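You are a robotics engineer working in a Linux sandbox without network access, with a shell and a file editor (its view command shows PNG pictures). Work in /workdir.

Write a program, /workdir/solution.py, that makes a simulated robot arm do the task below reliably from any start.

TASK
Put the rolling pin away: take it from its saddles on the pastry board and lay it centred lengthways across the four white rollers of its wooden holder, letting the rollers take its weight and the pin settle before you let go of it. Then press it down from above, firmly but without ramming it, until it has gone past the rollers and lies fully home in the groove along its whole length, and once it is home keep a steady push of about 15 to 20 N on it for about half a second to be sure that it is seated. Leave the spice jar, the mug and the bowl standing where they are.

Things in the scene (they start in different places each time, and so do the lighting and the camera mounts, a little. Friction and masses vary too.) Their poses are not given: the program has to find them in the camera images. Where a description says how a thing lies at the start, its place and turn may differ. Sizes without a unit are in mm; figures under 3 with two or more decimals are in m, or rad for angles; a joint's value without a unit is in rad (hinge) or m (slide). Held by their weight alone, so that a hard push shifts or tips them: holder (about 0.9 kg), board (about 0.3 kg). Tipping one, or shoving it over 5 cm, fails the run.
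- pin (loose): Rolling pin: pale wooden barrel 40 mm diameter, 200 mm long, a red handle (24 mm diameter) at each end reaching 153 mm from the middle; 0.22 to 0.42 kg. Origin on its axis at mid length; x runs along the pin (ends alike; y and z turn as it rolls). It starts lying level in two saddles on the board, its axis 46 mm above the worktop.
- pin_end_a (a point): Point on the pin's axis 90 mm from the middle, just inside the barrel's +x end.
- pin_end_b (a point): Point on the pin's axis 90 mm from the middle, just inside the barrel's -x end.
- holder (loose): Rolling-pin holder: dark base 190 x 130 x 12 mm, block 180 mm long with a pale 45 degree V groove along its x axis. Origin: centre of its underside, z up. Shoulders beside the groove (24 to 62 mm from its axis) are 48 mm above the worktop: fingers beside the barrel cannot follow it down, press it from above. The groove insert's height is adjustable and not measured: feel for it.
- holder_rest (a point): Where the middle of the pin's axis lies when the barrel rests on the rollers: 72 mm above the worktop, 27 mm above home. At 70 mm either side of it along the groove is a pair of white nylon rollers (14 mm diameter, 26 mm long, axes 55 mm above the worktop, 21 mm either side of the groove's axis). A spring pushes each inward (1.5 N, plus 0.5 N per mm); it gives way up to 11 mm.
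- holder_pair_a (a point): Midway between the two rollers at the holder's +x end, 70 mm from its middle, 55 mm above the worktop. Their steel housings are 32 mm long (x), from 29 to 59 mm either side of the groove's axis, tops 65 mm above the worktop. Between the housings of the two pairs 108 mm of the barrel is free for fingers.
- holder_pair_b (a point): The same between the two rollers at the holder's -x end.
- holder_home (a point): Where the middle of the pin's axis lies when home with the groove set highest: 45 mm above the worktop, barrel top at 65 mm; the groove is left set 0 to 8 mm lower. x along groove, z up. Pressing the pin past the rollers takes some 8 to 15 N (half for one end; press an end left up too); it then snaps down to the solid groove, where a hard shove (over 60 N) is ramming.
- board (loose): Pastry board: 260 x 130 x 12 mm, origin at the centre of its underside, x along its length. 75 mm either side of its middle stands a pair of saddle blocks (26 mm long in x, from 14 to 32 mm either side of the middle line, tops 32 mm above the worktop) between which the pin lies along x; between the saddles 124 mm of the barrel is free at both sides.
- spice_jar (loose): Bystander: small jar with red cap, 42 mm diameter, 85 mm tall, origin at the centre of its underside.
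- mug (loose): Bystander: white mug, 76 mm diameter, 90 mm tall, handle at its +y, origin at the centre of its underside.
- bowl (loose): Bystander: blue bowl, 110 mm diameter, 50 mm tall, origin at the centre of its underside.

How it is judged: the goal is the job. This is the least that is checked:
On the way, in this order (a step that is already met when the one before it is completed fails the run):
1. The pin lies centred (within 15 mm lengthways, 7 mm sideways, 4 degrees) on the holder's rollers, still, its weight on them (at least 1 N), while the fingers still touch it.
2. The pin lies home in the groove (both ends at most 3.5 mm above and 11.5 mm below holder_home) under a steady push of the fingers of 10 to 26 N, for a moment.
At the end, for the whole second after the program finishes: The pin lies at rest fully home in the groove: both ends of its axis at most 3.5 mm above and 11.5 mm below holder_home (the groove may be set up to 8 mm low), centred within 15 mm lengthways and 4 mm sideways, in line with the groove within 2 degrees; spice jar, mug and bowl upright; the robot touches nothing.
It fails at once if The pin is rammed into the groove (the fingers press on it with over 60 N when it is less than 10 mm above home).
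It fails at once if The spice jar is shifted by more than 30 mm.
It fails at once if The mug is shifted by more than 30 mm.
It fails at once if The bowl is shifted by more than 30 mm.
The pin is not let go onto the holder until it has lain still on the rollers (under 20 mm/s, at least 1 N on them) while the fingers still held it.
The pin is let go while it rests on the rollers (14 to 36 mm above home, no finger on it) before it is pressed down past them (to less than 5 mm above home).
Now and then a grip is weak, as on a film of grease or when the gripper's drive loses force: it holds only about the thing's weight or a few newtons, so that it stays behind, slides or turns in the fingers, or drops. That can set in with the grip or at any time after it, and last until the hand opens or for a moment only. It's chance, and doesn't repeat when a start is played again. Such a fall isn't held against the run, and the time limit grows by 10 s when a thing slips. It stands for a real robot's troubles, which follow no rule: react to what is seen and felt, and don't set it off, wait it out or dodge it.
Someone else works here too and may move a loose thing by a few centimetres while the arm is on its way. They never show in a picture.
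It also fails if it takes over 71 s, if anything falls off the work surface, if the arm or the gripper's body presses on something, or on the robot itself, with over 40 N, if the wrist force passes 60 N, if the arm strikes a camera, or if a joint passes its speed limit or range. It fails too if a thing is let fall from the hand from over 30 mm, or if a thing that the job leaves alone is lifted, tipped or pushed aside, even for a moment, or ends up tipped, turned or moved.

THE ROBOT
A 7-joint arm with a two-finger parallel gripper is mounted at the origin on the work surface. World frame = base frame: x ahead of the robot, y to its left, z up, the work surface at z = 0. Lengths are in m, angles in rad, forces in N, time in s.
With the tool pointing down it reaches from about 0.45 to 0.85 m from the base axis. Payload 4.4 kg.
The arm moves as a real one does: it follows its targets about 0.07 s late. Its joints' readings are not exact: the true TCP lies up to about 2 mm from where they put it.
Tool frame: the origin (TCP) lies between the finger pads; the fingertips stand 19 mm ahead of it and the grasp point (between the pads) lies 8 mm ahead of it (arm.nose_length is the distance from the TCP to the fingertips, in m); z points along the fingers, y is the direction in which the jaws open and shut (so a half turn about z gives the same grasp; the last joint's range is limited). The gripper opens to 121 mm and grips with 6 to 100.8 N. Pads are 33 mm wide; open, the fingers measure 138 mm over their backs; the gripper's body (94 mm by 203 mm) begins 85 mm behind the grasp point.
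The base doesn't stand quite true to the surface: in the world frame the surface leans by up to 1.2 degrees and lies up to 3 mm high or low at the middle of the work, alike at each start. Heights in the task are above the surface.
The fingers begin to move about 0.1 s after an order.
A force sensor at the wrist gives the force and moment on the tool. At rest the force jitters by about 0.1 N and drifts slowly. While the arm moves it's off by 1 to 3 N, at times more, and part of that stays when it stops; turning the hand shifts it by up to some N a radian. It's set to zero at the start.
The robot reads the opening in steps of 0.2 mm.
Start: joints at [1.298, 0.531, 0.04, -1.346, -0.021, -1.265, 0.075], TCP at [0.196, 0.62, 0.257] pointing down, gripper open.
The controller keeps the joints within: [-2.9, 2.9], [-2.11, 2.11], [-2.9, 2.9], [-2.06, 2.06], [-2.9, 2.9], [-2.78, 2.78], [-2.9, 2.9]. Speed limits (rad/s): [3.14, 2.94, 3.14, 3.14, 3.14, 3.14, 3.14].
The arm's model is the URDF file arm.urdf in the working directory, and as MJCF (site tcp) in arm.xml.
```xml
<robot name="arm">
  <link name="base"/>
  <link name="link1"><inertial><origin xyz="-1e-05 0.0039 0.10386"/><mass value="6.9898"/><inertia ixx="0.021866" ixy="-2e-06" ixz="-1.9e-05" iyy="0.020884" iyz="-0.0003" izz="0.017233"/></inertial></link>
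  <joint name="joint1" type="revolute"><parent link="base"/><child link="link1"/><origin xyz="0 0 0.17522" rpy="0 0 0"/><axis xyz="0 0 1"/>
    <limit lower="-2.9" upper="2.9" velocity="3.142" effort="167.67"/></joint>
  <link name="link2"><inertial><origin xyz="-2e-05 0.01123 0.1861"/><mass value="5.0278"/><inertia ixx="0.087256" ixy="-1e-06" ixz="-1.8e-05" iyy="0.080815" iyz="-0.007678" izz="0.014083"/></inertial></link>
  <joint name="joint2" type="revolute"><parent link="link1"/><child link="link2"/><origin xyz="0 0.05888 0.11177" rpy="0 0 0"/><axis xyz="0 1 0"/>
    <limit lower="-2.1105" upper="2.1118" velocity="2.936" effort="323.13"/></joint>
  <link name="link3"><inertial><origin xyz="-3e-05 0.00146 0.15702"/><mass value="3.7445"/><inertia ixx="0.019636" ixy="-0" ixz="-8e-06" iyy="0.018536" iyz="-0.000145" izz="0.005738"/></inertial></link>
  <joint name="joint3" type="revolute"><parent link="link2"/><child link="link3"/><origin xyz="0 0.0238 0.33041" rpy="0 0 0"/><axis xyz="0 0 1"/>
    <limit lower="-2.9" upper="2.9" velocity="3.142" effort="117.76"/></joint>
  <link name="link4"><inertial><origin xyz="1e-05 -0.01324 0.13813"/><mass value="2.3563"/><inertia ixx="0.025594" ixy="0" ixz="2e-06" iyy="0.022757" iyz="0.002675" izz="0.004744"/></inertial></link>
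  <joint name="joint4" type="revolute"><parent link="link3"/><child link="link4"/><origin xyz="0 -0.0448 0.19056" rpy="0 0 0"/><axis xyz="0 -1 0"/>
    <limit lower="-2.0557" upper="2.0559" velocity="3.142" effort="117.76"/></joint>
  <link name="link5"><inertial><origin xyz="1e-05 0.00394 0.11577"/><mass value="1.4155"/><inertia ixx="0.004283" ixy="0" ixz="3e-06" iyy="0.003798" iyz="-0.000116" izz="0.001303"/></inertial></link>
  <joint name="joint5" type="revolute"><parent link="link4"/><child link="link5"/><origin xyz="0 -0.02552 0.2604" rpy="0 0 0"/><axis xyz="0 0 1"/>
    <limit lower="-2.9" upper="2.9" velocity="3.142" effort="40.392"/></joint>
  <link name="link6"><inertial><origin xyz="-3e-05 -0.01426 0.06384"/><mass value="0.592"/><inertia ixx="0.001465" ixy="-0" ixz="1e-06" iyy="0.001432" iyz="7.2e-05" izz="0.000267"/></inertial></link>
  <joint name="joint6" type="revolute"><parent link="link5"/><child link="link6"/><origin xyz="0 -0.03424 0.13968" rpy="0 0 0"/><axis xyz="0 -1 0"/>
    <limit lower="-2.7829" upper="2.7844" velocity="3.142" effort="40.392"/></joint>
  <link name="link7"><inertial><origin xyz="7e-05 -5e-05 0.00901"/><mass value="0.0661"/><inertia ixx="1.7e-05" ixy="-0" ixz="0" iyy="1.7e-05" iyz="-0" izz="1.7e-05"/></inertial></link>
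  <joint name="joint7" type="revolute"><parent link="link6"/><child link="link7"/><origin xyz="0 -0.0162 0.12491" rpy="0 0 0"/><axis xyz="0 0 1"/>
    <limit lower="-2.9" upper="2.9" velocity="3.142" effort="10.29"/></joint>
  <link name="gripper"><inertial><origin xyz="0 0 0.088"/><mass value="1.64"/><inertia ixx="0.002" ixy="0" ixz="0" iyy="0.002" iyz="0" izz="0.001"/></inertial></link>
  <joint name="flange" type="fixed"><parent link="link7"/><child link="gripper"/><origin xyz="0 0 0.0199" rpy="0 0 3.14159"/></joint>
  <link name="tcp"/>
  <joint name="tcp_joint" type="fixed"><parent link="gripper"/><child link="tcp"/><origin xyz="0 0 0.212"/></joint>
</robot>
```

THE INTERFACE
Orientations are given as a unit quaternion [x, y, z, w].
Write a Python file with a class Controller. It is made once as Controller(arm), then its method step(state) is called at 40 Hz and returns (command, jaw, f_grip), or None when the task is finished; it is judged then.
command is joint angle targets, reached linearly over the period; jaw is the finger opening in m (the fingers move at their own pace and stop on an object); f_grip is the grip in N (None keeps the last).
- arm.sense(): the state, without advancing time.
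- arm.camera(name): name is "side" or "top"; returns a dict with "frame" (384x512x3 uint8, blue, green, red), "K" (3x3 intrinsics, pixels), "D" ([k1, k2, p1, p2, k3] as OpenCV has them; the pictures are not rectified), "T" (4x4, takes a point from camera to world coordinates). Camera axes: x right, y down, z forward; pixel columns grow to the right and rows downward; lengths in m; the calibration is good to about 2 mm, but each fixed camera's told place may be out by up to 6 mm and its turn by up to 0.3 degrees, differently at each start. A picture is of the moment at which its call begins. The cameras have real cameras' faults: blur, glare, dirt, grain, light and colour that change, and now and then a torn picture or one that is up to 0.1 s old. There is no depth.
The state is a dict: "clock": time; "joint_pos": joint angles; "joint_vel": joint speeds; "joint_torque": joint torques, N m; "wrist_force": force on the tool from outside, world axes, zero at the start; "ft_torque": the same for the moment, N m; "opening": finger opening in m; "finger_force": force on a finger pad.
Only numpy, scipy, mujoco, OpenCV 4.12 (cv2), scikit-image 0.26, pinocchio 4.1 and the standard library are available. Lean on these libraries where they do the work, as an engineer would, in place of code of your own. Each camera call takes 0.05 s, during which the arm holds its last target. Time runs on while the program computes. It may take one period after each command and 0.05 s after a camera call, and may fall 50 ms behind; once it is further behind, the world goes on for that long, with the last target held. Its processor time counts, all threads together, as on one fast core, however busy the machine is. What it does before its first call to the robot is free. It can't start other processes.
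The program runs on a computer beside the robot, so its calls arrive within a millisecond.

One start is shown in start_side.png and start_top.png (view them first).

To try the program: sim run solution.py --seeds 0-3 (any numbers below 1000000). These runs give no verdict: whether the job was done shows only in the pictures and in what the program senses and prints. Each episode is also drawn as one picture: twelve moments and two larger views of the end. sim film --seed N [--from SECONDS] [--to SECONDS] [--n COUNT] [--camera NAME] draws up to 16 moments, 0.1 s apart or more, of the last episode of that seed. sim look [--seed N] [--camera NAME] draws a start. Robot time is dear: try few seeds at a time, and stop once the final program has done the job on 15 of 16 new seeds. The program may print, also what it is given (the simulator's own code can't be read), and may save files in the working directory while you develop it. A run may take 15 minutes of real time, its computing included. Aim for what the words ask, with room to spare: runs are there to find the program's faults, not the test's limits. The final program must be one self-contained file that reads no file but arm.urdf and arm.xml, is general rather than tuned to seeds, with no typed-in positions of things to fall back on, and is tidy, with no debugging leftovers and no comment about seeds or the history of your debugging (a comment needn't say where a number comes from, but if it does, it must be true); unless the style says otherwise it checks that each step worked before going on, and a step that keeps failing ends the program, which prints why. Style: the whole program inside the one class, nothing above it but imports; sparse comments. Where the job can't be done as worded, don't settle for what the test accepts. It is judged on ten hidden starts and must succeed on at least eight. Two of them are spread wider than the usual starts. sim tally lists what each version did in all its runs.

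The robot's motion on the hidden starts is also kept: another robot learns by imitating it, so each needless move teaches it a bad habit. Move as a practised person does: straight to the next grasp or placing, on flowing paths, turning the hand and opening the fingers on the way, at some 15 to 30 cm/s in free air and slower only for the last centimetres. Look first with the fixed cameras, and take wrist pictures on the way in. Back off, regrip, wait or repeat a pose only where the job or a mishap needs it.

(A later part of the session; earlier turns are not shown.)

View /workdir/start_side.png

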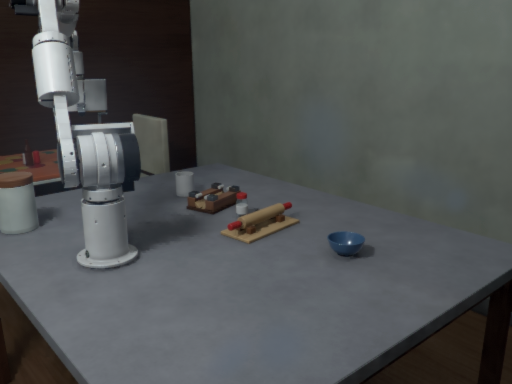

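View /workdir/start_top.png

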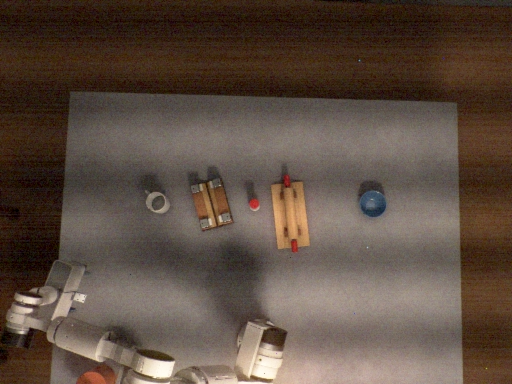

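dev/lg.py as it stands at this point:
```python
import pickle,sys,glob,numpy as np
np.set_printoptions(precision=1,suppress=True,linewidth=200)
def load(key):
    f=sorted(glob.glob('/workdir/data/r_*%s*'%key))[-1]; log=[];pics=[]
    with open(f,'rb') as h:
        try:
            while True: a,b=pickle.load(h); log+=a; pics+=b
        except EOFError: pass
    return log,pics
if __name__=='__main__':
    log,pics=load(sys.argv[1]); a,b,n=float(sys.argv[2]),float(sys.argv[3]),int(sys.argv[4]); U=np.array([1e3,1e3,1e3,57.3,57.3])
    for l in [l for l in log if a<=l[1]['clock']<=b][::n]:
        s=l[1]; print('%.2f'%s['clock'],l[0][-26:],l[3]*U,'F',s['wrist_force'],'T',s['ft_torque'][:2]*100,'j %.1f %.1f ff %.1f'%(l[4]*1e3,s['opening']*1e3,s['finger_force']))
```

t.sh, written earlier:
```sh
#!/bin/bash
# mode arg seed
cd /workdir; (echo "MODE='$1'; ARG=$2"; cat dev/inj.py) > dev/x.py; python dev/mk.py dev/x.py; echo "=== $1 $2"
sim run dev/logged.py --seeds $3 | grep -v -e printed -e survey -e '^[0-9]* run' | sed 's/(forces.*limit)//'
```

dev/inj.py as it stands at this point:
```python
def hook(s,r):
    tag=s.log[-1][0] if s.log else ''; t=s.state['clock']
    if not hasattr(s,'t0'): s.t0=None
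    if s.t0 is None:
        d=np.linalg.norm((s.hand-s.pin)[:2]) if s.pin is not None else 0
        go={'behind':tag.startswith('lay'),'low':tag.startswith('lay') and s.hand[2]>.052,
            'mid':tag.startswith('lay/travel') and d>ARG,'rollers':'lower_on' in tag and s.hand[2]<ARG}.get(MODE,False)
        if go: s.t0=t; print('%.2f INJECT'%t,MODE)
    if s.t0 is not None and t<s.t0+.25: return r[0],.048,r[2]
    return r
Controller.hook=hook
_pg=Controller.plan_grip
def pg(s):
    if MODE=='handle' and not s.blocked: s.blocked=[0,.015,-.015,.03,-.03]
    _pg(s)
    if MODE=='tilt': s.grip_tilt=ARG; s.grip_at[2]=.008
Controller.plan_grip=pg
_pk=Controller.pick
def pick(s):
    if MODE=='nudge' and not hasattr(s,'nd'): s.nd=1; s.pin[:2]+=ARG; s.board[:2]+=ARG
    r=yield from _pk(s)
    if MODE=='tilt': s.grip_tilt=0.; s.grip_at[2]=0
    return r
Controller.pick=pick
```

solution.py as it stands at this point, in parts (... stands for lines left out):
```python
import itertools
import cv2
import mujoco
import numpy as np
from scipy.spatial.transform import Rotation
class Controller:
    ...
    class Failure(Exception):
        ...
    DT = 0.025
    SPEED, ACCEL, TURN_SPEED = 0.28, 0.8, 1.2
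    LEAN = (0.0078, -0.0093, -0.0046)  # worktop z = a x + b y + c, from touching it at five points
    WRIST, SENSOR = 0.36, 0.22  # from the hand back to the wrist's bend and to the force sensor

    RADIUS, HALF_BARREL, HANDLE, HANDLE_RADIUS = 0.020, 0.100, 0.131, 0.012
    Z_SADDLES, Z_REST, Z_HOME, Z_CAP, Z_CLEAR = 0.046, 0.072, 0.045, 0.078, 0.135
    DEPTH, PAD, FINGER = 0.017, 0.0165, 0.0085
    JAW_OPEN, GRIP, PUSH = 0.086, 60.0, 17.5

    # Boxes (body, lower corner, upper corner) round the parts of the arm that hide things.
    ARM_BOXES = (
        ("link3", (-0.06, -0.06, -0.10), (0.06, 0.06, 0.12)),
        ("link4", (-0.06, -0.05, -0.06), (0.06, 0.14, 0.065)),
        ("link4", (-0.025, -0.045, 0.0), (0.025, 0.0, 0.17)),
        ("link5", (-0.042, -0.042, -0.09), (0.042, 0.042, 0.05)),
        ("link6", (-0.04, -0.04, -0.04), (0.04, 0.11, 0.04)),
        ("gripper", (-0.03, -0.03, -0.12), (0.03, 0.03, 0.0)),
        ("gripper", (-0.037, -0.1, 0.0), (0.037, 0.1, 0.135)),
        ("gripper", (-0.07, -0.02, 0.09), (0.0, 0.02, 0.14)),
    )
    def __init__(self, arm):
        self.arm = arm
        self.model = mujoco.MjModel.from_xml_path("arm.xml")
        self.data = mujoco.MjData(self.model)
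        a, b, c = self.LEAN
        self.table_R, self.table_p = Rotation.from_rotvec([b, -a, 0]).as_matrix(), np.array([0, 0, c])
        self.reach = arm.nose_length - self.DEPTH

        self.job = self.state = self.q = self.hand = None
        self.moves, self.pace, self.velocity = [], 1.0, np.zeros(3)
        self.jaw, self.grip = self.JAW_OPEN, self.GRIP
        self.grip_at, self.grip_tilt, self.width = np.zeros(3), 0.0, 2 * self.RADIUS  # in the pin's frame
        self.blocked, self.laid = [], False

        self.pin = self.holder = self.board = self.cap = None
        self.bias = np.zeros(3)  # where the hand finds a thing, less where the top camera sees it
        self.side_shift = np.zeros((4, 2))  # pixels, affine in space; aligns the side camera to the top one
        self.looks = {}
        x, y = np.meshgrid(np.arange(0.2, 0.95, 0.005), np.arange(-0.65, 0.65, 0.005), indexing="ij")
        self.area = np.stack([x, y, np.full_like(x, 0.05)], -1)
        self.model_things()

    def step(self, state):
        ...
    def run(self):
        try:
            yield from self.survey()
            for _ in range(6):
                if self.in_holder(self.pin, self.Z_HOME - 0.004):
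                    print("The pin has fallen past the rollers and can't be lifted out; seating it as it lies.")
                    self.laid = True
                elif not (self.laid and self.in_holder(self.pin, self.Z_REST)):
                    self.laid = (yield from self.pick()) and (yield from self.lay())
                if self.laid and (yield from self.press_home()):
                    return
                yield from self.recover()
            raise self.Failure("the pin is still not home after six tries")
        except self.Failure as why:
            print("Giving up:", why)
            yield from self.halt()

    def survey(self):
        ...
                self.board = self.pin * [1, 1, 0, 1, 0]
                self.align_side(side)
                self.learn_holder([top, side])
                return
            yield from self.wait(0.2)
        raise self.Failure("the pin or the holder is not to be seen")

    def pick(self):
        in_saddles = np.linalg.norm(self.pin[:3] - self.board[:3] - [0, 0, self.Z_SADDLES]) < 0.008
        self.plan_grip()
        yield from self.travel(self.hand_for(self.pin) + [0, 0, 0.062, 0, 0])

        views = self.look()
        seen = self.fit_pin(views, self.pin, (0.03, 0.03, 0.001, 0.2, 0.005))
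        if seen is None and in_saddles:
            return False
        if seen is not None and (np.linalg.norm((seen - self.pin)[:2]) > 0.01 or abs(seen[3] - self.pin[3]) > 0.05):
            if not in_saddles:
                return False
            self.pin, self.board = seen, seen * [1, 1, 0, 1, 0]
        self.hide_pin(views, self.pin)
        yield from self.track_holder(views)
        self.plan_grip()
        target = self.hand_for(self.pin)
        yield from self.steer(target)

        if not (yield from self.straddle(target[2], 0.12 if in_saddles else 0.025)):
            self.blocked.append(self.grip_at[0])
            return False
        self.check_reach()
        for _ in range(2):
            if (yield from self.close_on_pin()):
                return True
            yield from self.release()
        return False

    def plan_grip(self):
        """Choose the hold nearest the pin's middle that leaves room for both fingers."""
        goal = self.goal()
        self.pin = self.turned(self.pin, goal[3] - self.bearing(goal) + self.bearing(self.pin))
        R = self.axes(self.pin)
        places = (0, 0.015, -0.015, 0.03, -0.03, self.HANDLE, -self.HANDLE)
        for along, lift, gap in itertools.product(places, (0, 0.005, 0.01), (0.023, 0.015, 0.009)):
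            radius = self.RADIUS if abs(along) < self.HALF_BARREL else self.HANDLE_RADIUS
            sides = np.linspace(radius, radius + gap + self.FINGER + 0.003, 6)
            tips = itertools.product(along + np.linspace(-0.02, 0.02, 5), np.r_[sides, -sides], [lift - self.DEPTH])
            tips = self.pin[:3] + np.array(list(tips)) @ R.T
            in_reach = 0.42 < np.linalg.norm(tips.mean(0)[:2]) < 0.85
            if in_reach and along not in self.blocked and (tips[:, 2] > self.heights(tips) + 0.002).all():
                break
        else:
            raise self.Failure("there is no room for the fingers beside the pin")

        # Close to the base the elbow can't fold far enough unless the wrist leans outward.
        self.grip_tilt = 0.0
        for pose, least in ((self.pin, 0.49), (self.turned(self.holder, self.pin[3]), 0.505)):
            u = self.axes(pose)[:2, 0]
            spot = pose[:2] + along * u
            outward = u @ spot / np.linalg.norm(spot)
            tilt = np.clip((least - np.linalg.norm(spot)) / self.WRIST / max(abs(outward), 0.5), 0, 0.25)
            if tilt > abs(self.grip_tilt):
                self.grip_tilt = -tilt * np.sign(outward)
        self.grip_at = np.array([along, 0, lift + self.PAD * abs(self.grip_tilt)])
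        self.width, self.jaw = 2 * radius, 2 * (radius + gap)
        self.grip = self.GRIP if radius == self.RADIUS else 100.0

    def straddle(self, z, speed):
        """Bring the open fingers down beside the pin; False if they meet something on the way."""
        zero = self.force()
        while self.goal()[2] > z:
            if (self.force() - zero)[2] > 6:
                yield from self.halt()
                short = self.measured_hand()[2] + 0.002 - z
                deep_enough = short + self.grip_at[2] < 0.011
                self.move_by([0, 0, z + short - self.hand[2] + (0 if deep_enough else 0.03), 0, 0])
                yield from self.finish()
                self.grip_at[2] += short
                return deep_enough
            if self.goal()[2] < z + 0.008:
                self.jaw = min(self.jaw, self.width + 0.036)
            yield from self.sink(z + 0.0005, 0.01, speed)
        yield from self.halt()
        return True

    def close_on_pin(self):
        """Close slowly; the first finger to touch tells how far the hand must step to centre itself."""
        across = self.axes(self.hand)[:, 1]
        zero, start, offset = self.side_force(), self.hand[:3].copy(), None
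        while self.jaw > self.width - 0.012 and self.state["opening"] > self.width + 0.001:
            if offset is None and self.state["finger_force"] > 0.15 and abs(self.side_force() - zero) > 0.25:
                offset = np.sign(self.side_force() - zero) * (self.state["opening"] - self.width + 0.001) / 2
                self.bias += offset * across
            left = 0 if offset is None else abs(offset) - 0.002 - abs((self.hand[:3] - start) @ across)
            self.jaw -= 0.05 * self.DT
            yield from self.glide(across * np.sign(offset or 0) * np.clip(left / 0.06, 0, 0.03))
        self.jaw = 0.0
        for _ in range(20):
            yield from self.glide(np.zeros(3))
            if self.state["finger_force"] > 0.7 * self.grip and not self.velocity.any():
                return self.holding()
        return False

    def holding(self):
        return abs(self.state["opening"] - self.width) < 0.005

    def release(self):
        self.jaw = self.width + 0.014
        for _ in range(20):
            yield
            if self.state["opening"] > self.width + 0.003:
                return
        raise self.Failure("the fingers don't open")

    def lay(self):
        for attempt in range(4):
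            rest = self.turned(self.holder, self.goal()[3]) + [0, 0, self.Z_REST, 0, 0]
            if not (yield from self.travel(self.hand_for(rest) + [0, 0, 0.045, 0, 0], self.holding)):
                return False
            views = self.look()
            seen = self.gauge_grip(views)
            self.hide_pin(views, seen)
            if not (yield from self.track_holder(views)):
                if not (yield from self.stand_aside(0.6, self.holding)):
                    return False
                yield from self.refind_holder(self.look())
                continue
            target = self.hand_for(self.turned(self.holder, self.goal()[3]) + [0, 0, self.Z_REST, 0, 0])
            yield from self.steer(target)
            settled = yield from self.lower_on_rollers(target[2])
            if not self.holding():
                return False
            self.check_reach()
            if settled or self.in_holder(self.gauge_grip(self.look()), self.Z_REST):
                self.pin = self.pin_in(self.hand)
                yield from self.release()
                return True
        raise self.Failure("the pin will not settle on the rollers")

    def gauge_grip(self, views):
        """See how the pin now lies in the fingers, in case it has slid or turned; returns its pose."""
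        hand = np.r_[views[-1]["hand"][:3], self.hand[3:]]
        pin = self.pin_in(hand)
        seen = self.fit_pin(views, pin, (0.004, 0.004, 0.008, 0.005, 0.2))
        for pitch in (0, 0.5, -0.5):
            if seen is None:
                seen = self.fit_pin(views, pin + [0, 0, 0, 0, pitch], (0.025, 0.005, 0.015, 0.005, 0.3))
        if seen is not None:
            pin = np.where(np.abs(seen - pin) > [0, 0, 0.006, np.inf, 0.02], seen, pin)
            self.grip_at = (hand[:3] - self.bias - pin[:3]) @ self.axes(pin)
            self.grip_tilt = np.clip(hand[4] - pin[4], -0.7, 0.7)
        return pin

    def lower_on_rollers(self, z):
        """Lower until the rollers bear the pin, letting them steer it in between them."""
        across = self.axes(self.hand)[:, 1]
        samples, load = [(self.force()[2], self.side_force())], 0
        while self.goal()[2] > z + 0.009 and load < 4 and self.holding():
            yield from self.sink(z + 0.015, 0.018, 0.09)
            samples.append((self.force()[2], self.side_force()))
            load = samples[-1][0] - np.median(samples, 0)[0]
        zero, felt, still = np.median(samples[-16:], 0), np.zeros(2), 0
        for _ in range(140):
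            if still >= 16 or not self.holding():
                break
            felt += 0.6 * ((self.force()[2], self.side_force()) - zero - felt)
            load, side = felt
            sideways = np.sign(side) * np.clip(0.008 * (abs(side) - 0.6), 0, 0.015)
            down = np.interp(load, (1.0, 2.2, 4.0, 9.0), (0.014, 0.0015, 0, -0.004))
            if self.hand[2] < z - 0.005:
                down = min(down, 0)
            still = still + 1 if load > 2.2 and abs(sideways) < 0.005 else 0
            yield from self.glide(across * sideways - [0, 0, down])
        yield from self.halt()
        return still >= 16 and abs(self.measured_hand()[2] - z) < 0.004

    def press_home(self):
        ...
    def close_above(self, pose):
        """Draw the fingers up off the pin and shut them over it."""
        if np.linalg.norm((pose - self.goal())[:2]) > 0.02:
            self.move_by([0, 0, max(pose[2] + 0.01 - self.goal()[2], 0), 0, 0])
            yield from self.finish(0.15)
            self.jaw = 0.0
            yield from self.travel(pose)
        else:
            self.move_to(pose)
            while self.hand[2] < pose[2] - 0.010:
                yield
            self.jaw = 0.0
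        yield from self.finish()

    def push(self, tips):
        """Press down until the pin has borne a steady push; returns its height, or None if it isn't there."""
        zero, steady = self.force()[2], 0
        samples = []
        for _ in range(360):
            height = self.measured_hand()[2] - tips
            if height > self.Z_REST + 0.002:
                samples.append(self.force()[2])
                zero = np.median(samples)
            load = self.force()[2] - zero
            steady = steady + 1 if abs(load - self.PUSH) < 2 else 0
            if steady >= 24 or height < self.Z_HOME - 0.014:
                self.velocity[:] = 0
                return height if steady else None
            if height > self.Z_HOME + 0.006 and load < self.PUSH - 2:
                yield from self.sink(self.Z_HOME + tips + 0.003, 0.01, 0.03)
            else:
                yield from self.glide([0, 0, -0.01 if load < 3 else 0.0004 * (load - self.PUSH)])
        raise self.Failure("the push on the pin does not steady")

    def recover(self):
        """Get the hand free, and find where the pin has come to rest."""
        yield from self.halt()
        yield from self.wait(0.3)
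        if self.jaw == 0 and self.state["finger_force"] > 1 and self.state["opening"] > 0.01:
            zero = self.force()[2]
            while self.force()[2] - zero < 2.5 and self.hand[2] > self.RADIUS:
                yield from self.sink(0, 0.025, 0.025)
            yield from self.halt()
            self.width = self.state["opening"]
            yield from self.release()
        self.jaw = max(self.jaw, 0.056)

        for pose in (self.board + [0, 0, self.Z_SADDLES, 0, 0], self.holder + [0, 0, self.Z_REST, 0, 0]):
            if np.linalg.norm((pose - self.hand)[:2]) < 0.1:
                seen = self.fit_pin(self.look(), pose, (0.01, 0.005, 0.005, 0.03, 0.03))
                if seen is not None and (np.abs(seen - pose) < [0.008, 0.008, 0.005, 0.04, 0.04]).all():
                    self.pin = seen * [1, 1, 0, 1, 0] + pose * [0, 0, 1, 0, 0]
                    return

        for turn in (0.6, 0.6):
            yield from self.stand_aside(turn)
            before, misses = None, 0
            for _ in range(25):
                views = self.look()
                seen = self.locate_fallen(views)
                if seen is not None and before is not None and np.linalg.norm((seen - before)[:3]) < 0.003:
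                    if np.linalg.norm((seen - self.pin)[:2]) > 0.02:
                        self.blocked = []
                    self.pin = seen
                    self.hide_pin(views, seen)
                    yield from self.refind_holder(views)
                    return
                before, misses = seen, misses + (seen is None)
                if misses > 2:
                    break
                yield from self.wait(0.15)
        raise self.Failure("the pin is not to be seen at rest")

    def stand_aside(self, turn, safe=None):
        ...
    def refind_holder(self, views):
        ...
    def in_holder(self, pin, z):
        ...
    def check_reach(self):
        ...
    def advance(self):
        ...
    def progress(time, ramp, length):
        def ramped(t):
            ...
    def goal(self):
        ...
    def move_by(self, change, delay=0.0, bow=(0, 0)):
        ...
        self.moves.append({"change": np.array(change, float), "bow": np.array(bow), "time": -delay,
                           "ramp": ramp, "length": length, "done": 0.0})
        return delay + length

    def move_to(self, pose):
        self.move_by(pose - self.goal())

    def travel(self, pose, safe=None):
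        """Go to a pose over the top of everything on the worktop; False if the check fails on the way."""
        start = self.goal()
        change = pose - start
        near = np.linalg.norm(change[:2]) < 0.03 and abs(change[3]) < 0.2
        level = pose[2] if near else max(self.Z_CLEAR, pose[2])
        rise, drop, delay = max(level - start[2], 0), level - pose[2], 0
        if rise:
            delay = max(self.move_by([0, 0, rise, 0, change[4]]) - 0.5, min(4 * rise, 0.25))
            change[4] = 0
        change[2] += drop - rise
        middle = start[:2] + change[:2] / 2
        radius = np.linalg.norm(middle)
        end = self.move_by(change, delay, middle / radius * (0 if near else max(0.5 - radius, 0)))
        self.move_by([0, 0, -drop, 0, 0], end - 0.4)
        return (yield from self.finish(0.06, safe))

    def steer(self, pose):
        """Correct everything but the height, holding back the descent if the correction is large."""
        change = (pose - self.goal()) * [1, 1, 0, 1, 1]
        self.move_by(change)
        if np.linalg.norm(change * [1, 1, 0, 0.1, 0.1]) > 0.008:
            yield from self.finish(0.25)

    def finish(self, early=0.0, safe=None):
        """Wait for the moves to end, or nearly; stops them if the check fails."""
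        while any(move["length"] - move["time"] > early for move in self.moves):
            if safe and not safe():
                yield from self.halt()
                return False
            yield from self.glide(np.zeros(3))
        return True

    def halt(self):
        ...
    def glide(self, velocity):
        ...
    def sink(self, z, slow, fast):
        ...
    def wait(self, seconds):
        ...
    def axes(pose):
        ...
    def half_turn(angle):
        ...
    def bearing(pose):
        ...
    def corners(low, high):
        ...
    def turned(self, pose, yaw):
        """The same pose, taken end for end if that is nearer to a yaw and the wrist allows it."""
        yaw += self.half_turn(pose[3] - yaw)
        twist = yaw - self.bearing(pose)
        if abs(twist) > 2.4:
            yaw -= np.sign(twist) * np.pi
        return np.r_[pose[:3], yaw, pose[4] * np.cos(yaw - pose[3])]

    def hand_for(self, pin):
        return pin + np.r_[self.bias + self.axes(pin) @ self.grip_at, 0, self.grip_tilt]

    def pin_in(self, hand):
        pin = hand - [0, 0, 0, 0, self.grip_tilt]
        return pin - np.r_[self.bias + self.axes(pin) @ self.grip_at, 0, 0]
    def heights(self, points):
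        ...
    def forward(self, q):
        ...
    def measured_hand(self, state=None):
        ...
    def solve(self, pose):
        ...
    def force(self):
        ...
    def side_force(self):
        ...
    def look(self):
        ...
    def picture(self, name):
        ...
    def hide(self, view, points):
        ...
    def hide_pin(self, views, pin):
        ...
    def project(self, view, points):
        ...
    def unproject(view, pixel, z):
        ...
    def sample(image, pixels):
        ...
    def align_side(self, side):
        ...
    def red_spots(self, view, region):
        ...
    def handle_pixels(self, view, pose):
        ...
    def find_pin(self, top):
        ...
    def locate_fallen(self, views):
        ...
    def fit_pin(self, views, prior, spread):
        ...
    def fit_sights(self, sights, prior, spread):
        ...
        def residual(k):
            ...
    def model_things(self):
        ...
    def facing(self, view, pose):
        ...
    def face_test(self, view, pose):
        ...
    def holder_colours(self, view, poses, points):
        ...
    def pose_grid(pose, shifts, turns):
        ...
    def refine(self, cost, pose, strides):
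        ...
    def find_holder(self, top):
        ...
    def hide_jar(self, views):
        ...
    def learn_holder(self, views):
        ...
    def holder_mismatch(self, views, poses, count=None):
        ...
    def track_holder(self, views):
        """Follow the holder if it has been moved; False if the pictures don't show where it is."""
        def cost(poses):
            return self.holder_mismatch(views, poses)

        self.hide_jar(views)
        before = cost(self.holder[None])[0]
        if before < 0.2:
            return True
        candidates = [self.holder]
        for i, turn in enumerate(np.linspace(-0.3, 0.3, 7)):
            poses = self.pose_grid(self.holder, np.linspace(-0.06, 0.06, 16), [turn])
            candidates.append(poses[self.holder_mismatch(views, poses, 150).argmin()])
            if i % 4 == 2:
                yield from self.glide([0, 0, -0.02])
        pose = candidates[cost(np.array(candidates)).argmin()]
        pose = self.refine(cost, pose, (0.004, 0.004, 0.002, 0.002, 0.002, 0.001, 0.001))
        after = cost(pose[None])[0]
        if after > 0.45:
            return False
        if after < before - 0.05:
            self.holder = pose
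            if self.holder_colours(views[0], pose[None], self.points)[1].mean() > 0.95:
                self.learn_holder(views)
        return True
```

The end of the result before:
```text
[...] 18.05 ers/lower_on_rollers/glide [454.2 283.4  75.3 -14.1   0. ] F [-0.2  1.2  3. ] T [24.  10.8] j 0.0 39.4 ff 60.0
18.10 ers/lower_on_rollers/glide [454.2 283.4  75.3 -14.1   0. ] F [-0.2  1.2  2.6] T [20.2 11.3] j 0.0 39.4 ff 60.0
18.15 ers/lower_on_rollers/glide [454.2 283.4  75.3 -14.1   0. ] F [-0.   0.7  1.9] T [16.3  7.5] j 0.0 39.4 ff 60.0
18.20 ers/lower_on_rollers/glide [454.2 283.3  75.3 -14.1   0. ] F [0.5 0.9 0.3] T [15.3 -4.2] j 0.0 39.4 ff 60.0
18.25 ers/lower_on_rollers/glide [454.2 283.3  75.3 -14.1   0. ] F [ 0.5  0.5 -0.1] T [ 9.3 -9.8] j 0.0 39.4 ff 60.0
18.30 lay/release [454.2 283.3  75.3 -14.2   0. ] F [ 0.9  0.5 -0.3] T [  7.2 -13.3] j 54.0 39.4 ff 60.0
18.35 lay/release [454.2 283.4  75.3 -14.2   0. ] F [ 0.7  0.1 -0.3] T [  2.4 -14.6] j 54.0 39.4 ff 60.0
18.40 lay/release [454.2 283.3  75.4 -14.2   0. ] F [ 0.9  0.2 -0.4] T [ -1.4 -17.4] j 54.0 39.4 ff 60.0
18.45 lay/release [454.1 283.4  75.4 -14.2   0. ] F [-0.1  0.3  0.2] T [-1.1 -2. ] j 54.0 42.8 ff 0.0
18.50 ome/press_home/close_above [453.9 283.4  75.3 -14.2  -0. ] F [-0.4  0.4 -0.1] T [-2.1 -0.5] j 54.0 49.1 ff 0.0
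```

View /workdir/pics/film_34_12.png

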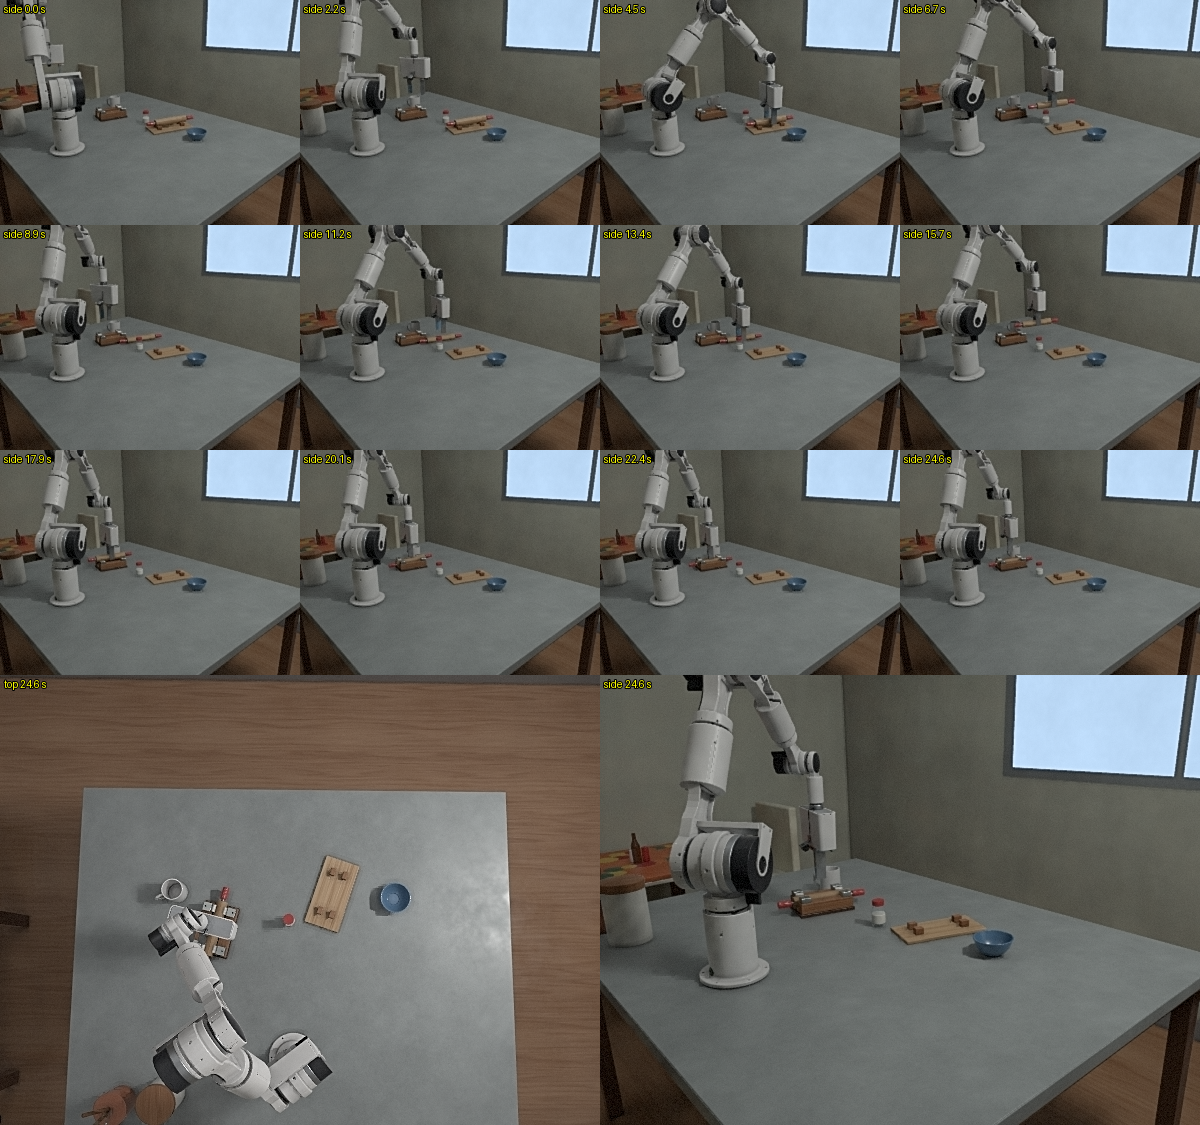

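```bash
cd /workdir; python dev/lg.py 314083062533 13.8 15.2 3; python - <<'E'
s=open('solution.py').read()
def rep(a,b,n=1):
    global s
    assert s.count(a)>=1,a
    s=s.replace(a,b)
def between(a,b,new):
    global s
    i=s.index(a); j=s.index(b,i); s=s[:i]+new+s[j:]
rep("self.blocked, self.laid = [], False","self.blocked, self.lifted = [], False")
between("            for _ in range(6):\n                if self.in_holder","            raise self.Failure(\"the pin is still",'''            laid = False
            for attempt in range(6):
                if self.in_holder(self.pin, self.Z_HOME - 0.004):
                    print("The pin has gone past the rollers already; seating it as it lies.")
                    laid = yield from self.poise(False)
                elif laid and self.in_holder(self.pin, self.Z_REST):
                    yield from self.poise(False)
                else:
                    laid = (yield from self.pick(attempt)) and (yield from self.lay())
                    if laid and not (yield from self.poise(True)):
                        yield from self.recover()
                        continue
                if laid and (yield from self.press_home()):
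                    return
                yield from self.recover()
''')
between("    def pick(self):","    def plan_grip",'''    def pick(self, attempt):
        in_saddles = np.linalg.norm(self.pin[:3] - self.board[:3] - [0, 0, self.Z_SADDLES]) < 0.008
        self.plan_grip()
        yield from self.travel(self.hand_for(self.pin) + [0, 0, 0.068, 0, 0], onward=0.04)

        views = self.look()
        seen = self.fit_pin(views, self.pin, (0.03, 0.03, 0.001, 0.2, 0.005))
        if seen is None and attempt == 0:
            return False
        if seen is not None and (np.linalg.norm((seen - self.pin)[:2]) > 0.01 or abs(seen[3] - self.pin[3]) > 0.05):
            if not in_saddles:
                return False
            self.pin, self.board = seen, seen * [1, 1, 0, 1, 0]
        self.hide_pin(views, self.pin)
        yield from self.track_holder(views)
        self.plan_grip()
        target = self.hand_for(self.pin)
        yield from self.steer(target)

        if not (yield from self.straddle(target[2], 0.12 if in_saddles and seen is not None else 0.02)):
            self.blocked.append(self.grip_at[0])
            return False
        self.check_reach()
        self.lifted = True
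        for _ in range(2):
            if (yield from self.close_on_pin()):
                return True
            yield from self.release()
        return False

''')
between("        # Close to the base the elbow","        self.grip_at = np.array([along",'''        holder = self.turned(self.holder, self.pin[3])
        tilts = [self.pitch_in_reach(pose + np.r_[along * self.axes(pose)[:, 0], 0, 0], least) - pose[4]
                 for pose, least in ((self.pin, 0.49), (holder, 0.505))]
        self.grip_tilt = max(tilts, key=abs)
''')
between("                yield from self.halt()\n                short","                return deep_enough",'''                self.velocity[:] = 0
                self.hand[2] = self.measured_hand()[2] + 0.002
                self.grip_at[2] += self.hand[2] - z
                deep_enough = self.grip_at[2] < 0.011
                self.move_by([0, 0, 0 if deep_enough else 0.03, 0, 0])
                yield from self.finish()
''')
rep("while self.jaw > self.width - 0.012 and self.state[\"opening\"] > self.width + 0.001:","for _ in range(60):\n            if self.state[\"opening\"] < self.width + 0.001 or self.state[\"finger_force\"] > 5:\n                break")
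rep("            self.jaw -= 0.05 * self.DT\n","            self.jaw = max(self.jaw - 0.05 * self.DT, self.width - self.SQUEEZE)\n")
rep("        self.jaw = 0.0\n        for _ in range(20):","        self.jaw = self.width - self.SQUEEZE\n        for _ in range(20):")
rep("        return abs(self.state[\"opening\"] - self.width) < 0.005","        return 0.0015 - self.SQUEEZE < self.state[\"opening\"] - self.width < 0.005")
rep("    JAW_OPEN, GRIP, PUSH = 0.086, 60.0, 17.5\n","    JAW_OPEN, GRIP, PUSH = 0.086, 60.0, 17.5\n    SQUEEZE = 0.008  # the jaws are sent only this far past the pin, lest they wedge on it if it slips out\n")
rep("self.jaw = self.width + 0.014","self.jaw = max(self.width, self.state[\"opening\"]) + 0.014")
between("    def lay(self):","    def gauge_grip",'''    def lay(self):
        for _ in range(4):
            if not (yield from self.travel(self.rest_target()[0] + [0, 0, 0.052, 0, 0], self.holding, 0.04)):
                return False
            views = self.look()
            self.hide_pin(views, self.gauge_grip(views))
            if not (yield from self.track_holder(views)):
                if not (yield from self.stand_aside(0.6, self.holding)):
                    return False
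                yield from self.refind_holder(self.look())
                continue
            target, askew = self.rest_target()
            yield from self.steer(target)
            settled = yield from self.lower_on_rollers(target[2], askew)
            if not self.holding():
                return False
            self.check_reach()
            if settled:
                self.grip_tilt = self.hand[4]
            if settled or self.in_holder(self.gauge_grip(self.look()), self.Z_REST):
                across = self.axes(self.hand)[:, 1]
                self.bias += across * ((self.pin_in(self.hand) - self.holder)[:3] @ across)
                self.pin = self.pin_in(self.hand)
                yield from self.release()
                return True
            self.grip = self.GRIP
        raise self.Failure("the pin will not settle on the rollers")

    def rest_target(self):
        """The hand's pose with the pin on the rollers, and how much of the pin's tilt it can't take out."""
        target = self.hand_for(self.turned(self.holder, self.goal()[3]) + [0, 0, self.Z_REST, 0, 0])
        pitch = self.pitch_in_reach(target, 0.482)
        return np.r_[target[:4], pitch], abs(target[4] - pitch)

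''')
rep('''            self.grip_at = (hand[:3] - self.bias - pin[:3]) @ self.axes(pin)
            self.grip_tilt = np.clip(hand[4] - pin[4], -0.7, 0.7)
''','''            offset = (hand[:3] - self.bias - pin[:3]) @ self.axes(pin)
            self.bias += offset[1] * self.axes(pin)[:, 1]
            self.grip_at, self.grip_tilt = offset * [1, 0, 1], hand[4] - pin[4]
''')
between("    def lower_on_rollers","    def push(self",'''    def lower_on_rollers(self, z, askew):
        """Lower until the rollers bear the pin, letting them steer it in between them."""
        across = self.axes(self.hand)[:, 1]
        first_touch = z + 0.009 + 0.08 * askew
        samples, load = [(self.force()[2], self.side_force())], 0
        while self.goal()[2] > first_touch and load < 4 and self.holding():
            yield from self.sink(first_touch + 0.006, 0.018, 0.09)
            samples.append((self.force()[2], self.side_force()))
            load = samples[-1][0] - np.median(samples, 0)[0]
        zero, felt, still = np.median(samples[-16:], 0), np.zeros(2), 0
        for _ in range(200):
            if still >= 16 or not self.holding():
                break
            felt += 0.6 * ((self.force()[2], self.side_force()) - zero - felt)
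            load, side = felt
            levelling = askew > 0.03 and self.hand[2] > z + 0.002
            if levelling and load > 1:
                self.grip = 6.0  # light enough for the rollers to turn the pin level in the fingers
            sideways = np.sign(side) * np.clip(0.008 * (abs(side) - 0.6), 0, 0.015)
            down = np.interp(load - 2 * levelling, (1.0, 2.2, 4.0, 9.0), (0.014, 0.002, 0, -0.004))
            if self.hand[2] < z - 0.005:
                down = min(down, 0)
            still = still + 1 if load > 2.2 and abs(sideways) < 0.005 and down < 0.002 else 0
            yield from self.glide(across * sideways - [0, 0, down])
        yield from self.halt()
        return still >= 16 and abs(self.measured_hand()[2] - z) < 0.004

    def poise(self, check):
        """Bring the shut fingers over the middle of the pin; False if it is seen to lie badly."""
        rest = self.turned(self.pin, self.goal()[3]) * [1, 1, 0, 1, 0] + [0, 0, self.Z_REST, 0, 0]
        self.grip_tilt = self.pitch_in_reach(rest, 0.482)
        self.grip_at = np.array([0, 0, self.RADIUS + self.DEPTH + self.PAD * abs(self.grip_tilt)])
        above = self.hand_for(rest) + [0, 0, 0.007, 0, 0]
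        if np.linalg.norm((above - self.goal()) * [1, 1, 0, 0.1, 0.1]) > 0.02:
            self.move_by([0, 0, max(above[2] + 0.01 - self.goal()[2], 0), 0, 0])
            yield from self.finish(0.15)
            self.jaw = 0.0
            yield from self.travel(above)
        else:
            self.move_to(above)
            while self.hand[2] < above[2] - 0.010:
                yield
            self.jaw = 0.0
        yield from self.finish()
        seen = self.fit_pin(self.look(), rest, (0.015, 0.006, 0.008, 0.03, 0.1)) if check else None
        return seen is None or self.in_holder(seen, self.Z_REST)

    def press_home(self):
        """Press the middle of the barrel, and then any end left up; False if the pin isn't there."""
        above, end = self.hand + [0, 0, 0.01, 0, 0], 1
        for _ in range(3):
            height = yield from self.push(above[2])
            if height is None:
                return False
            home = np.r_[self.pin[:2], height, above[3], 0]
            seen = self.fit_pin(self.look(), home, (0.008, 0.003, 0.006, 0.01, 0.2))
            pitch = 0 if seen is None else seen[4]
            if height < self.Z_HOME + 0.0035 and abs(pitch) < 0.09:
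                return True
            end = np.sign(pitch) if abs(pitch) > 0.05 else -end
            self.move_to(above + np.r_[0.055 * end * self.axes(home)[:, 0], 0, 0])
            yield from self.finish()
            yield from self.push(above[2])
            self.move_to(above)
            yield from self.finish()
        raise self.Failure("the pin will not go fully home")

''')
rep('''    def push(self, tips):
        """Press down until the pin has borne a steady push; returns its height, or None if it isn't there."""
        zero, steady = self.force()[2], 0
        samples = []
''','''    def push(self, z_after):
        """Press until the pin has borne a steady push, then rise; returns its height, None if it wasn't felt."""
        tips, zero, samples, steady = self.grip_at[2], self.force()[2], [], 0
''')
rep('''                self.velocity[:] = 0
                return height if steady else None
''','''                self.move_by([0, 0, z_after - self.hand[2], 0, 0])
                yield from self.finish()
                return height if steady else None
''')
between("        yield from self.wait(0.3)\n        if self.jaw == 0","        for pose in (self.board",'''        self.jaw = max(self.jaw, 0.056)
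        yield from self.wait(0.25)
''')
rep('''                    self.pin = seen
                    self.hide_pin(views, seen)
''','''                    self.pin = seen
                    if not self.lifted:
                        self.board = seen * [1, 1, 0, 1, 0]
                        self.pin = self.board + [0, 0, self.Z_SADDLES, 0, 0]
                    self.hide_pin(views, seen)
''')
rep("def travel(self, pose, safe=None):","def travel(self, pose, safe=None, onward=0.0):")
rep("return (yield from self.finish(0.06, safe))","return (yield from self.finish(0.3, safe)) and (yield from self.finish(0.06, safe, onward))")
rep('''    def finish(self, early=0.0, safe=None):
        """Wait for the moves to end, or nearly; stops them if the check fails."""''','''    def finish(self, early=0.0, safe=None, onward=0.0):
        """Wait for the moves to end, or nearly, sinking at the onward speed; stops if the check fails."""''')
rep('''                return False
            yield from self.glide(np.zeros(3))''','''                return False
            yield from self.glide([0, 0, -onward])''')
rep('''    def hand_for(self''','''    def pitch_in_reach(self, pose, least):
        """The nearest pitch that keeps the wrist a least distance from the base: the elbow folds only so far."""
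        radius = np.linalg.norm(pose[:2])
        outward = np.cos(pose[3] - self.bearing(pose))
        room = max((radius - least) / self.WRIST / max(abs(outward), 0.5), -0.25)
        return np.clip(np.sign(outward) * min(np.sign(outward) * pose[4], room), -0.4, 0.4)

    def hand_for(self''')
rep('''        before = cost(self.holder[None])[0]
        if before < 0.2:
            return True
''','''        around = cost(self.pose_grid(self.holder, (-0.006, 0, 0.006), (-0.05, 0, 0.05)))
        before = around[13]
        if before < 0.36 and before < around.min() + 0.005:
            return True
''')
open('solution.py','w').write(s)
s=open('dev/inj.py').read()
s=s.replace("def pick(s):","def pick(s,a):").replace("_pk(s)","_pk(s,a)").replace("s.grip_tilt=ARG; s.grip_at[2]=.008","s.grip_tilt=ARG; s.grip_at[2]=.006")
s+='''
_pr=Controller.pitch_in_reach
if MODE=='tilt' and LIM: Controller.pitch_in_reach=lambda s,p,l:float(np.clip(_pr(s,p,l),-LIM,LIM))
'''
open('dev/inj.py','w').write(s)
E
sed -i 's/ARG=$2"/ARG=$2; LIM=${4:-0}"/' dev/t.sh
dev/t.sh tilt -0.3 14;  dev/t.sh tilt -0.3 10 0.05; dev/t.sh handle 0 13; dev/t.sh rollers 0.098 9;  dev/t.sh nudge "np.array([.02,-.025])" 11
```

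```text
13.80 k/pick/straddle/sink/glide [609.2 152.6  23.9 -17.9   0. ] F [-0.5  0.   0.4] T [-0.7 -0.3] j 76.0 77.4 ff 0.0
13.88 k/pick/straddle/sink/glide [609.2 152.6  22.  -17.9  -0. ] F [0.1 0.2 0.9] T [-1.1 -0.8] j 76.0 76.2 ff 0.0
13.95 k/pick/straddle/halt/glide [609.1 152.6  20.3 -17.9  -0. ] F [-0.1  0.2  0.3] T [-0.6  0. ] j 76.0 76.0 ff 0.0
14.03 _on_pin/close_on_pin/glide [609.  152.5  19.6 -17.9  -0. ] F [0.1 0.1 0. ] T [-1.3 -0.8] j 72.2 76.0 ff 0.0
14.10 _on_pin/close_on_pin/glide [609.  152.5  19.6 -17.9  -0. ] F [-0.   0.4  0.3] T [-0.8 -0.3] j 68.5 75.5 ff 0.0
14.18 _on_pin/close_on_pin/glide [609.1 152.6  19.5 -17.9  -0. ] F [-0.5 -0.   0.3] T [-0.3 -1.6] j 64.7 72.6 ff 0.0
14.25 _on_pin/close_on_pin/glide [609.1 152.6  19.5 -17.9  -0. ] F [-0.   0.2  0.1] T [-0.4 -0.9] j 61.0 69.0 ff 0.0
14.32 _on_pin/close_on_pin/glide [609.1 152.6  19.5 -17.9  -0. ] F [-0.3  0.3  0.2] T [-0.6 -0.7] j 57.2 65.3 ff 0.0
14.40 _on_pin/close_on_pin/glide [609.  152.5  19.5 -17.9  -0. ] F [-0.3  0.2  0.2] T [-0.9 -0.9] j 53.5 61.5 ff 0.0
14.47 _on_pin/close_on_pin/glide [609.  152.6  19.6 -17.9  -0. ] F [-0.3  0.3  0.2] T [-0.3 -0.8] j 49.7 57.8 ff 0.0
14.55 _on_pin/close_on_pin/glide [609.1 152.6  19.8 -17.9  -0. ] F [-0.2  0.2 -0.2] T [-1.1 -0.7] j 46.0 54.0 ff 0.0
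14.62 _on_pin/close_on_pin/glide [609.2 152.6  19.8 -17.9  -0. ] F [-0.4  0.2 -0.1] T [-0.5 -0.9] j 42.2 50.3 ff 0.0
14.70 _on_pin/close_on_pin/glide [609.2 152.6  19.9 -17.9  -0. ] F [-0.2  0.3  0.2] T [-1.3 -1. ] j 38.5 46.5 ff 0.0
14.78 _on_pin/close_on_pin/glide [609.2 152.6  19.9 -17.9   0. ] F [-0.4  0.2  0.2] T [-0.7 -0.5] j 34.7 42.8 ff 0.0
14.85 lay/travel/finish/glide [609.2 152.5  19.9 -17.9   0. ] F [-0.6 -0.2  0.3] T [-11.2   4.9] j 0.0 39.4 ff 55.9
14.93 lay/travel/finish/glide [609.2 152.5  19.9 -17.9   0. ] F [-0.1 -0.3 -0.2] T [-11.7  -0.9] j 0.0 39.4 ff 59.9
15.00 lay/travel/finish/glide [609.2 152.6  20.2 -17.9   0. ] F [-0.1 -0.3 -4. ] T [-6.6 -4. ] j 0.0 39.4 ff 59.9
15.07 lay/travel/finish/glide [608.1 152.5  22.4 -17.9  -0.1] F [-0.5 -0.2 -5.2] T [-1.  -0.1] j 0.0 39.4 ff 59.9
15.15 lay/travel/finish/glide [607.1 152.3  28.8 -17.9  -0.2] F [-1.7  0.7 -5.3] T [-2.6  3.6] j 0.0 39.4 ff 59.9
=== tilt -0.3
seed 14: ran (15.27 s)
  peaks : {'wrist_N': 19.99, 'joint_speed': 0.37}
    /workdir/data/r_1799222439275527557.pkl
    3.45 fit_pin [ 0.3  0.1  0.1  0.  -0. ]
    3.45 track_holder True [0. 0. 0. 0. 0.] [0.334 0.334]
    5.20 close_on_pin True bias [ 2. -4.  0.] at [0. 0. 6.] tilt -0.30
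    7.15 fit_pin [-0.3  0.  -5.   0.  17.1]
    7.15 track_holder True [0. 0. 0. 0. 0.] [0.124 0.124]
    9.28 lower_on_rollers False z 77.6 vs 71.9; rel [-0.  -0.2 77.8]
    9.28 fit_pin [-0.6 -0.2 -4.8 -0.   0.5]
    10.75 fit_pin [ 0.7  0.4  0.6 -0.1  0.4]
    13.88 push 0.04399240669985614
    13.88 fit_pin [ 1.5 -0.2  3.1 -0.   1. ]
    13.88 press_home True
seed 14 drawn, picture: /workdir/pics/film_36_14.png
=== tilt -0.3
seed 10: ran (27.2 s)
  peaks : {'wrist_N': 18.44, 'joint_speed': 0.23}
    /workdir/data/r_1799222456247240766.pkl
    2.85 fit_pin [ 0.4 -0.  -0.1 -0.   0. ]
    2.85 track_holder True [0. 0. 0. 0. 0.] [0.08 0.08]
    4.60 close_on_pin True bias [-0.  -2.5  0. ] at [0. 0. 6.] tilt -0.30
    6.78 fit_pin None
    6.78 fit_pin None
    6.78 fit_pin None
    6.78 fit_pin None
    6.78 track_holder True [0. 0. 0. 0. 0.] [0.332 0.332]
    8.60 lower_on_rollers True z 73.9 vs 72.0; rel [-0.  -0.9 74.1]
    9.32 fit_pin [-1.7 -3.8 -9.4  0.5  9.5]
    9.68 fit_pin None
    11.85 fit_pin [ -3.2   1.5 -13.1   1.4   9.8]
    12.10 fit_pin [ -3.3   1.7 -13.1   1.4   9.8]
    12.10 track_holder True [0. 0. 0. 0. 0.] [0.218 0.218]
    12.10 recover [ 584.4 -269.9   60.1   12.5    9.8]
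    14.00 fit_pin [ 1.3  0.1  0.1  0.1 -0. ]
    14.00 track_holder True [0. 0. 0. 0. 0.] [0.205 0.205]
    18.02 close_on_pin True bias [-0.1 -2.1  0. ] at [15.  0.  6.] tilt -0.30
    18.65 fit_pin [-0.3  0.5 -4.3 -0.  20.2]
    18.65 track_holder True [0. 0. 0. 0. 0.] [0.268 0.268]
    21.23 lower_on_rollers False z 79.1 vs 66.8; rel [-0.9  0.6 79.1]
    21.23 fit_pin [  2.4   0.1  -7.9  -0.1 -17.3]
    22.05 fit_pin [ 0.3  0.3  1.  -0.3  0.2]
    25.80 push 0.04164952712098546
    25.80 fit_pin [ 1.1  0.2  2.7 -0.2  0.6]
    25.80 press_home True
seed 10 drawn, picture: /workdir/pics/film_37_10.png
=== handle 0
seed 13: ran (16.82 s)
  peaks : {'wrist_N': 20.88, 'joint_speed': 0.29}; upsets: ['holder was moved 32 mm at 2.1 s']
    /workdir/data/r_1799222488383124792.pkl
    3.77 fit_pin [-0.7 -0.8  0.5 -0.6 -0. ]
    3.92 track_holder True [-18.  -26.    0.   -0.6   0. ] [0.57  0.193]
    5.62 close_on_pin True bias [-0.  -2.5  0. ] at [131.   0.   0.] tilt 0.00
    6.97 fit_pin [0. 0. 0. 0. 0.]
    7.12 track_holder True [0. 0. 0. 0. 0.] [0.376 0.376]
    9.30 lower_on_rollers True z 71.6 vs 72.0; rel [-0.  -3.2 71.6]
    11.07 fit_pin [ 1.7 -2.3  0.5  1.  -0.3]
    15.43 push 0.036298750484107564
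    15.43 fit_pin [ 1.2 -1.3  0.5  0.2  0. ]
    15.43 press_home True
seed 13 drawn, picture: /workdir/pics/film_38_13.png
=== rollers 0.098
seed 9: ran (22.35 s)
  peaks : {'wrist_N': 18.3, 'joint_speed': 0.19}; upsets: ['holder was moved 22 mm at 2.0 s']
    /workdir/data/r_1799222506827779704.pkl
    3.62 fit_pin [-0.6 -0.   0.1 -0.7  0.1]
    3.77 track_holder True [-19. -10.   0.   0.   0.] [0.468 0.007]
    5.45 close_on_pin True bias [-0.4  1.9  0. ] at [0. 0. 0.] tilt 0.00
    7.75 fit_pin [ 0.2  0.1  2.3 -0.   0. ]
    7.75 track_holder True [0. 0. 0. 0. 0.] [0.323 0.323]
    8.05 INJECT rollers
    8.30 lower_on_rollers False z 87.8 vs 72.0; rel [ 0.  -0.  87.8]
    8.55 fit_pin [ 0.5 -1.2 -1.9  0.1  0.1]
    8.55 recover [490.  272.8  72.   15.    0. ]
    9.25 fit_pin [-1.1 -0.5 -0.6  0.   0. ]
    9.25 track_holder True [0. 0. 0. 0. 0.] [0.307 0.307]
    13.22 close_on_pin True bias [-0.4  1.9  0. ] at [0. 0. 0.] tilt 0.00
    13.82 fit_pin [ 0.3  1.5 -1.3  0.   0.2]
    13.82 track_holder True [0. 0. 0. 0. 0.] [0.325 0.325]
    16.18 lower_on_rollers True z 74.8 vs 72.0; rel [-0.  -0.8 75.1]
    16.90 fit_pin [-0.3 -1.7  1.7  0.3  0.2]
    20.95 push 0.03688022540003638
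    20.95 fit_pin [-0.3 -1.9  5.7 -0.3  2. ]
    20.95 press_home True
seed 9 drawn, picture: /workdir/pics/film_39_9.png
=== nudge np.array([.02,-.025])
seed 11: ran (15.72 s)
  peaks : {'wrist_N': 18.36, 'joint_speed': 0.28}
    /workdir/data/r_1799222533166073843.pkl
    2.88 fit_pin [-19.7  25.7  -0.   -0.3   0. ]
    2.88 track_holder True [0. 0. 0. 0. 0.] [0.05 0.05]
    4.95 close_on_pin True bias [3.8 4.2 0. ] at [0. 0. 0.] tilt 0.00
    7.08 fit_pin [-0.2  0.   3.3 -0.   0. ]
    7.08 track_holder True [0. 0. 0. 0. 0.] [0.229 0.229]
    9.70 lower_on_rollers True z 71.9 vs 72.0; rel [-0.  -2.  71.9]
    10.45 fit_pin [ 1.  -0.7 -0.2 -0.3 -0.1]
    14.32 push 0.03950342116480564
    14.32 fit_pin [ 4.2 -1.5  0.9 -0.1  0.1]
    14.32 press_home True
seed 11 drawn, picture: /workdir/pics/film_40_11.png
```

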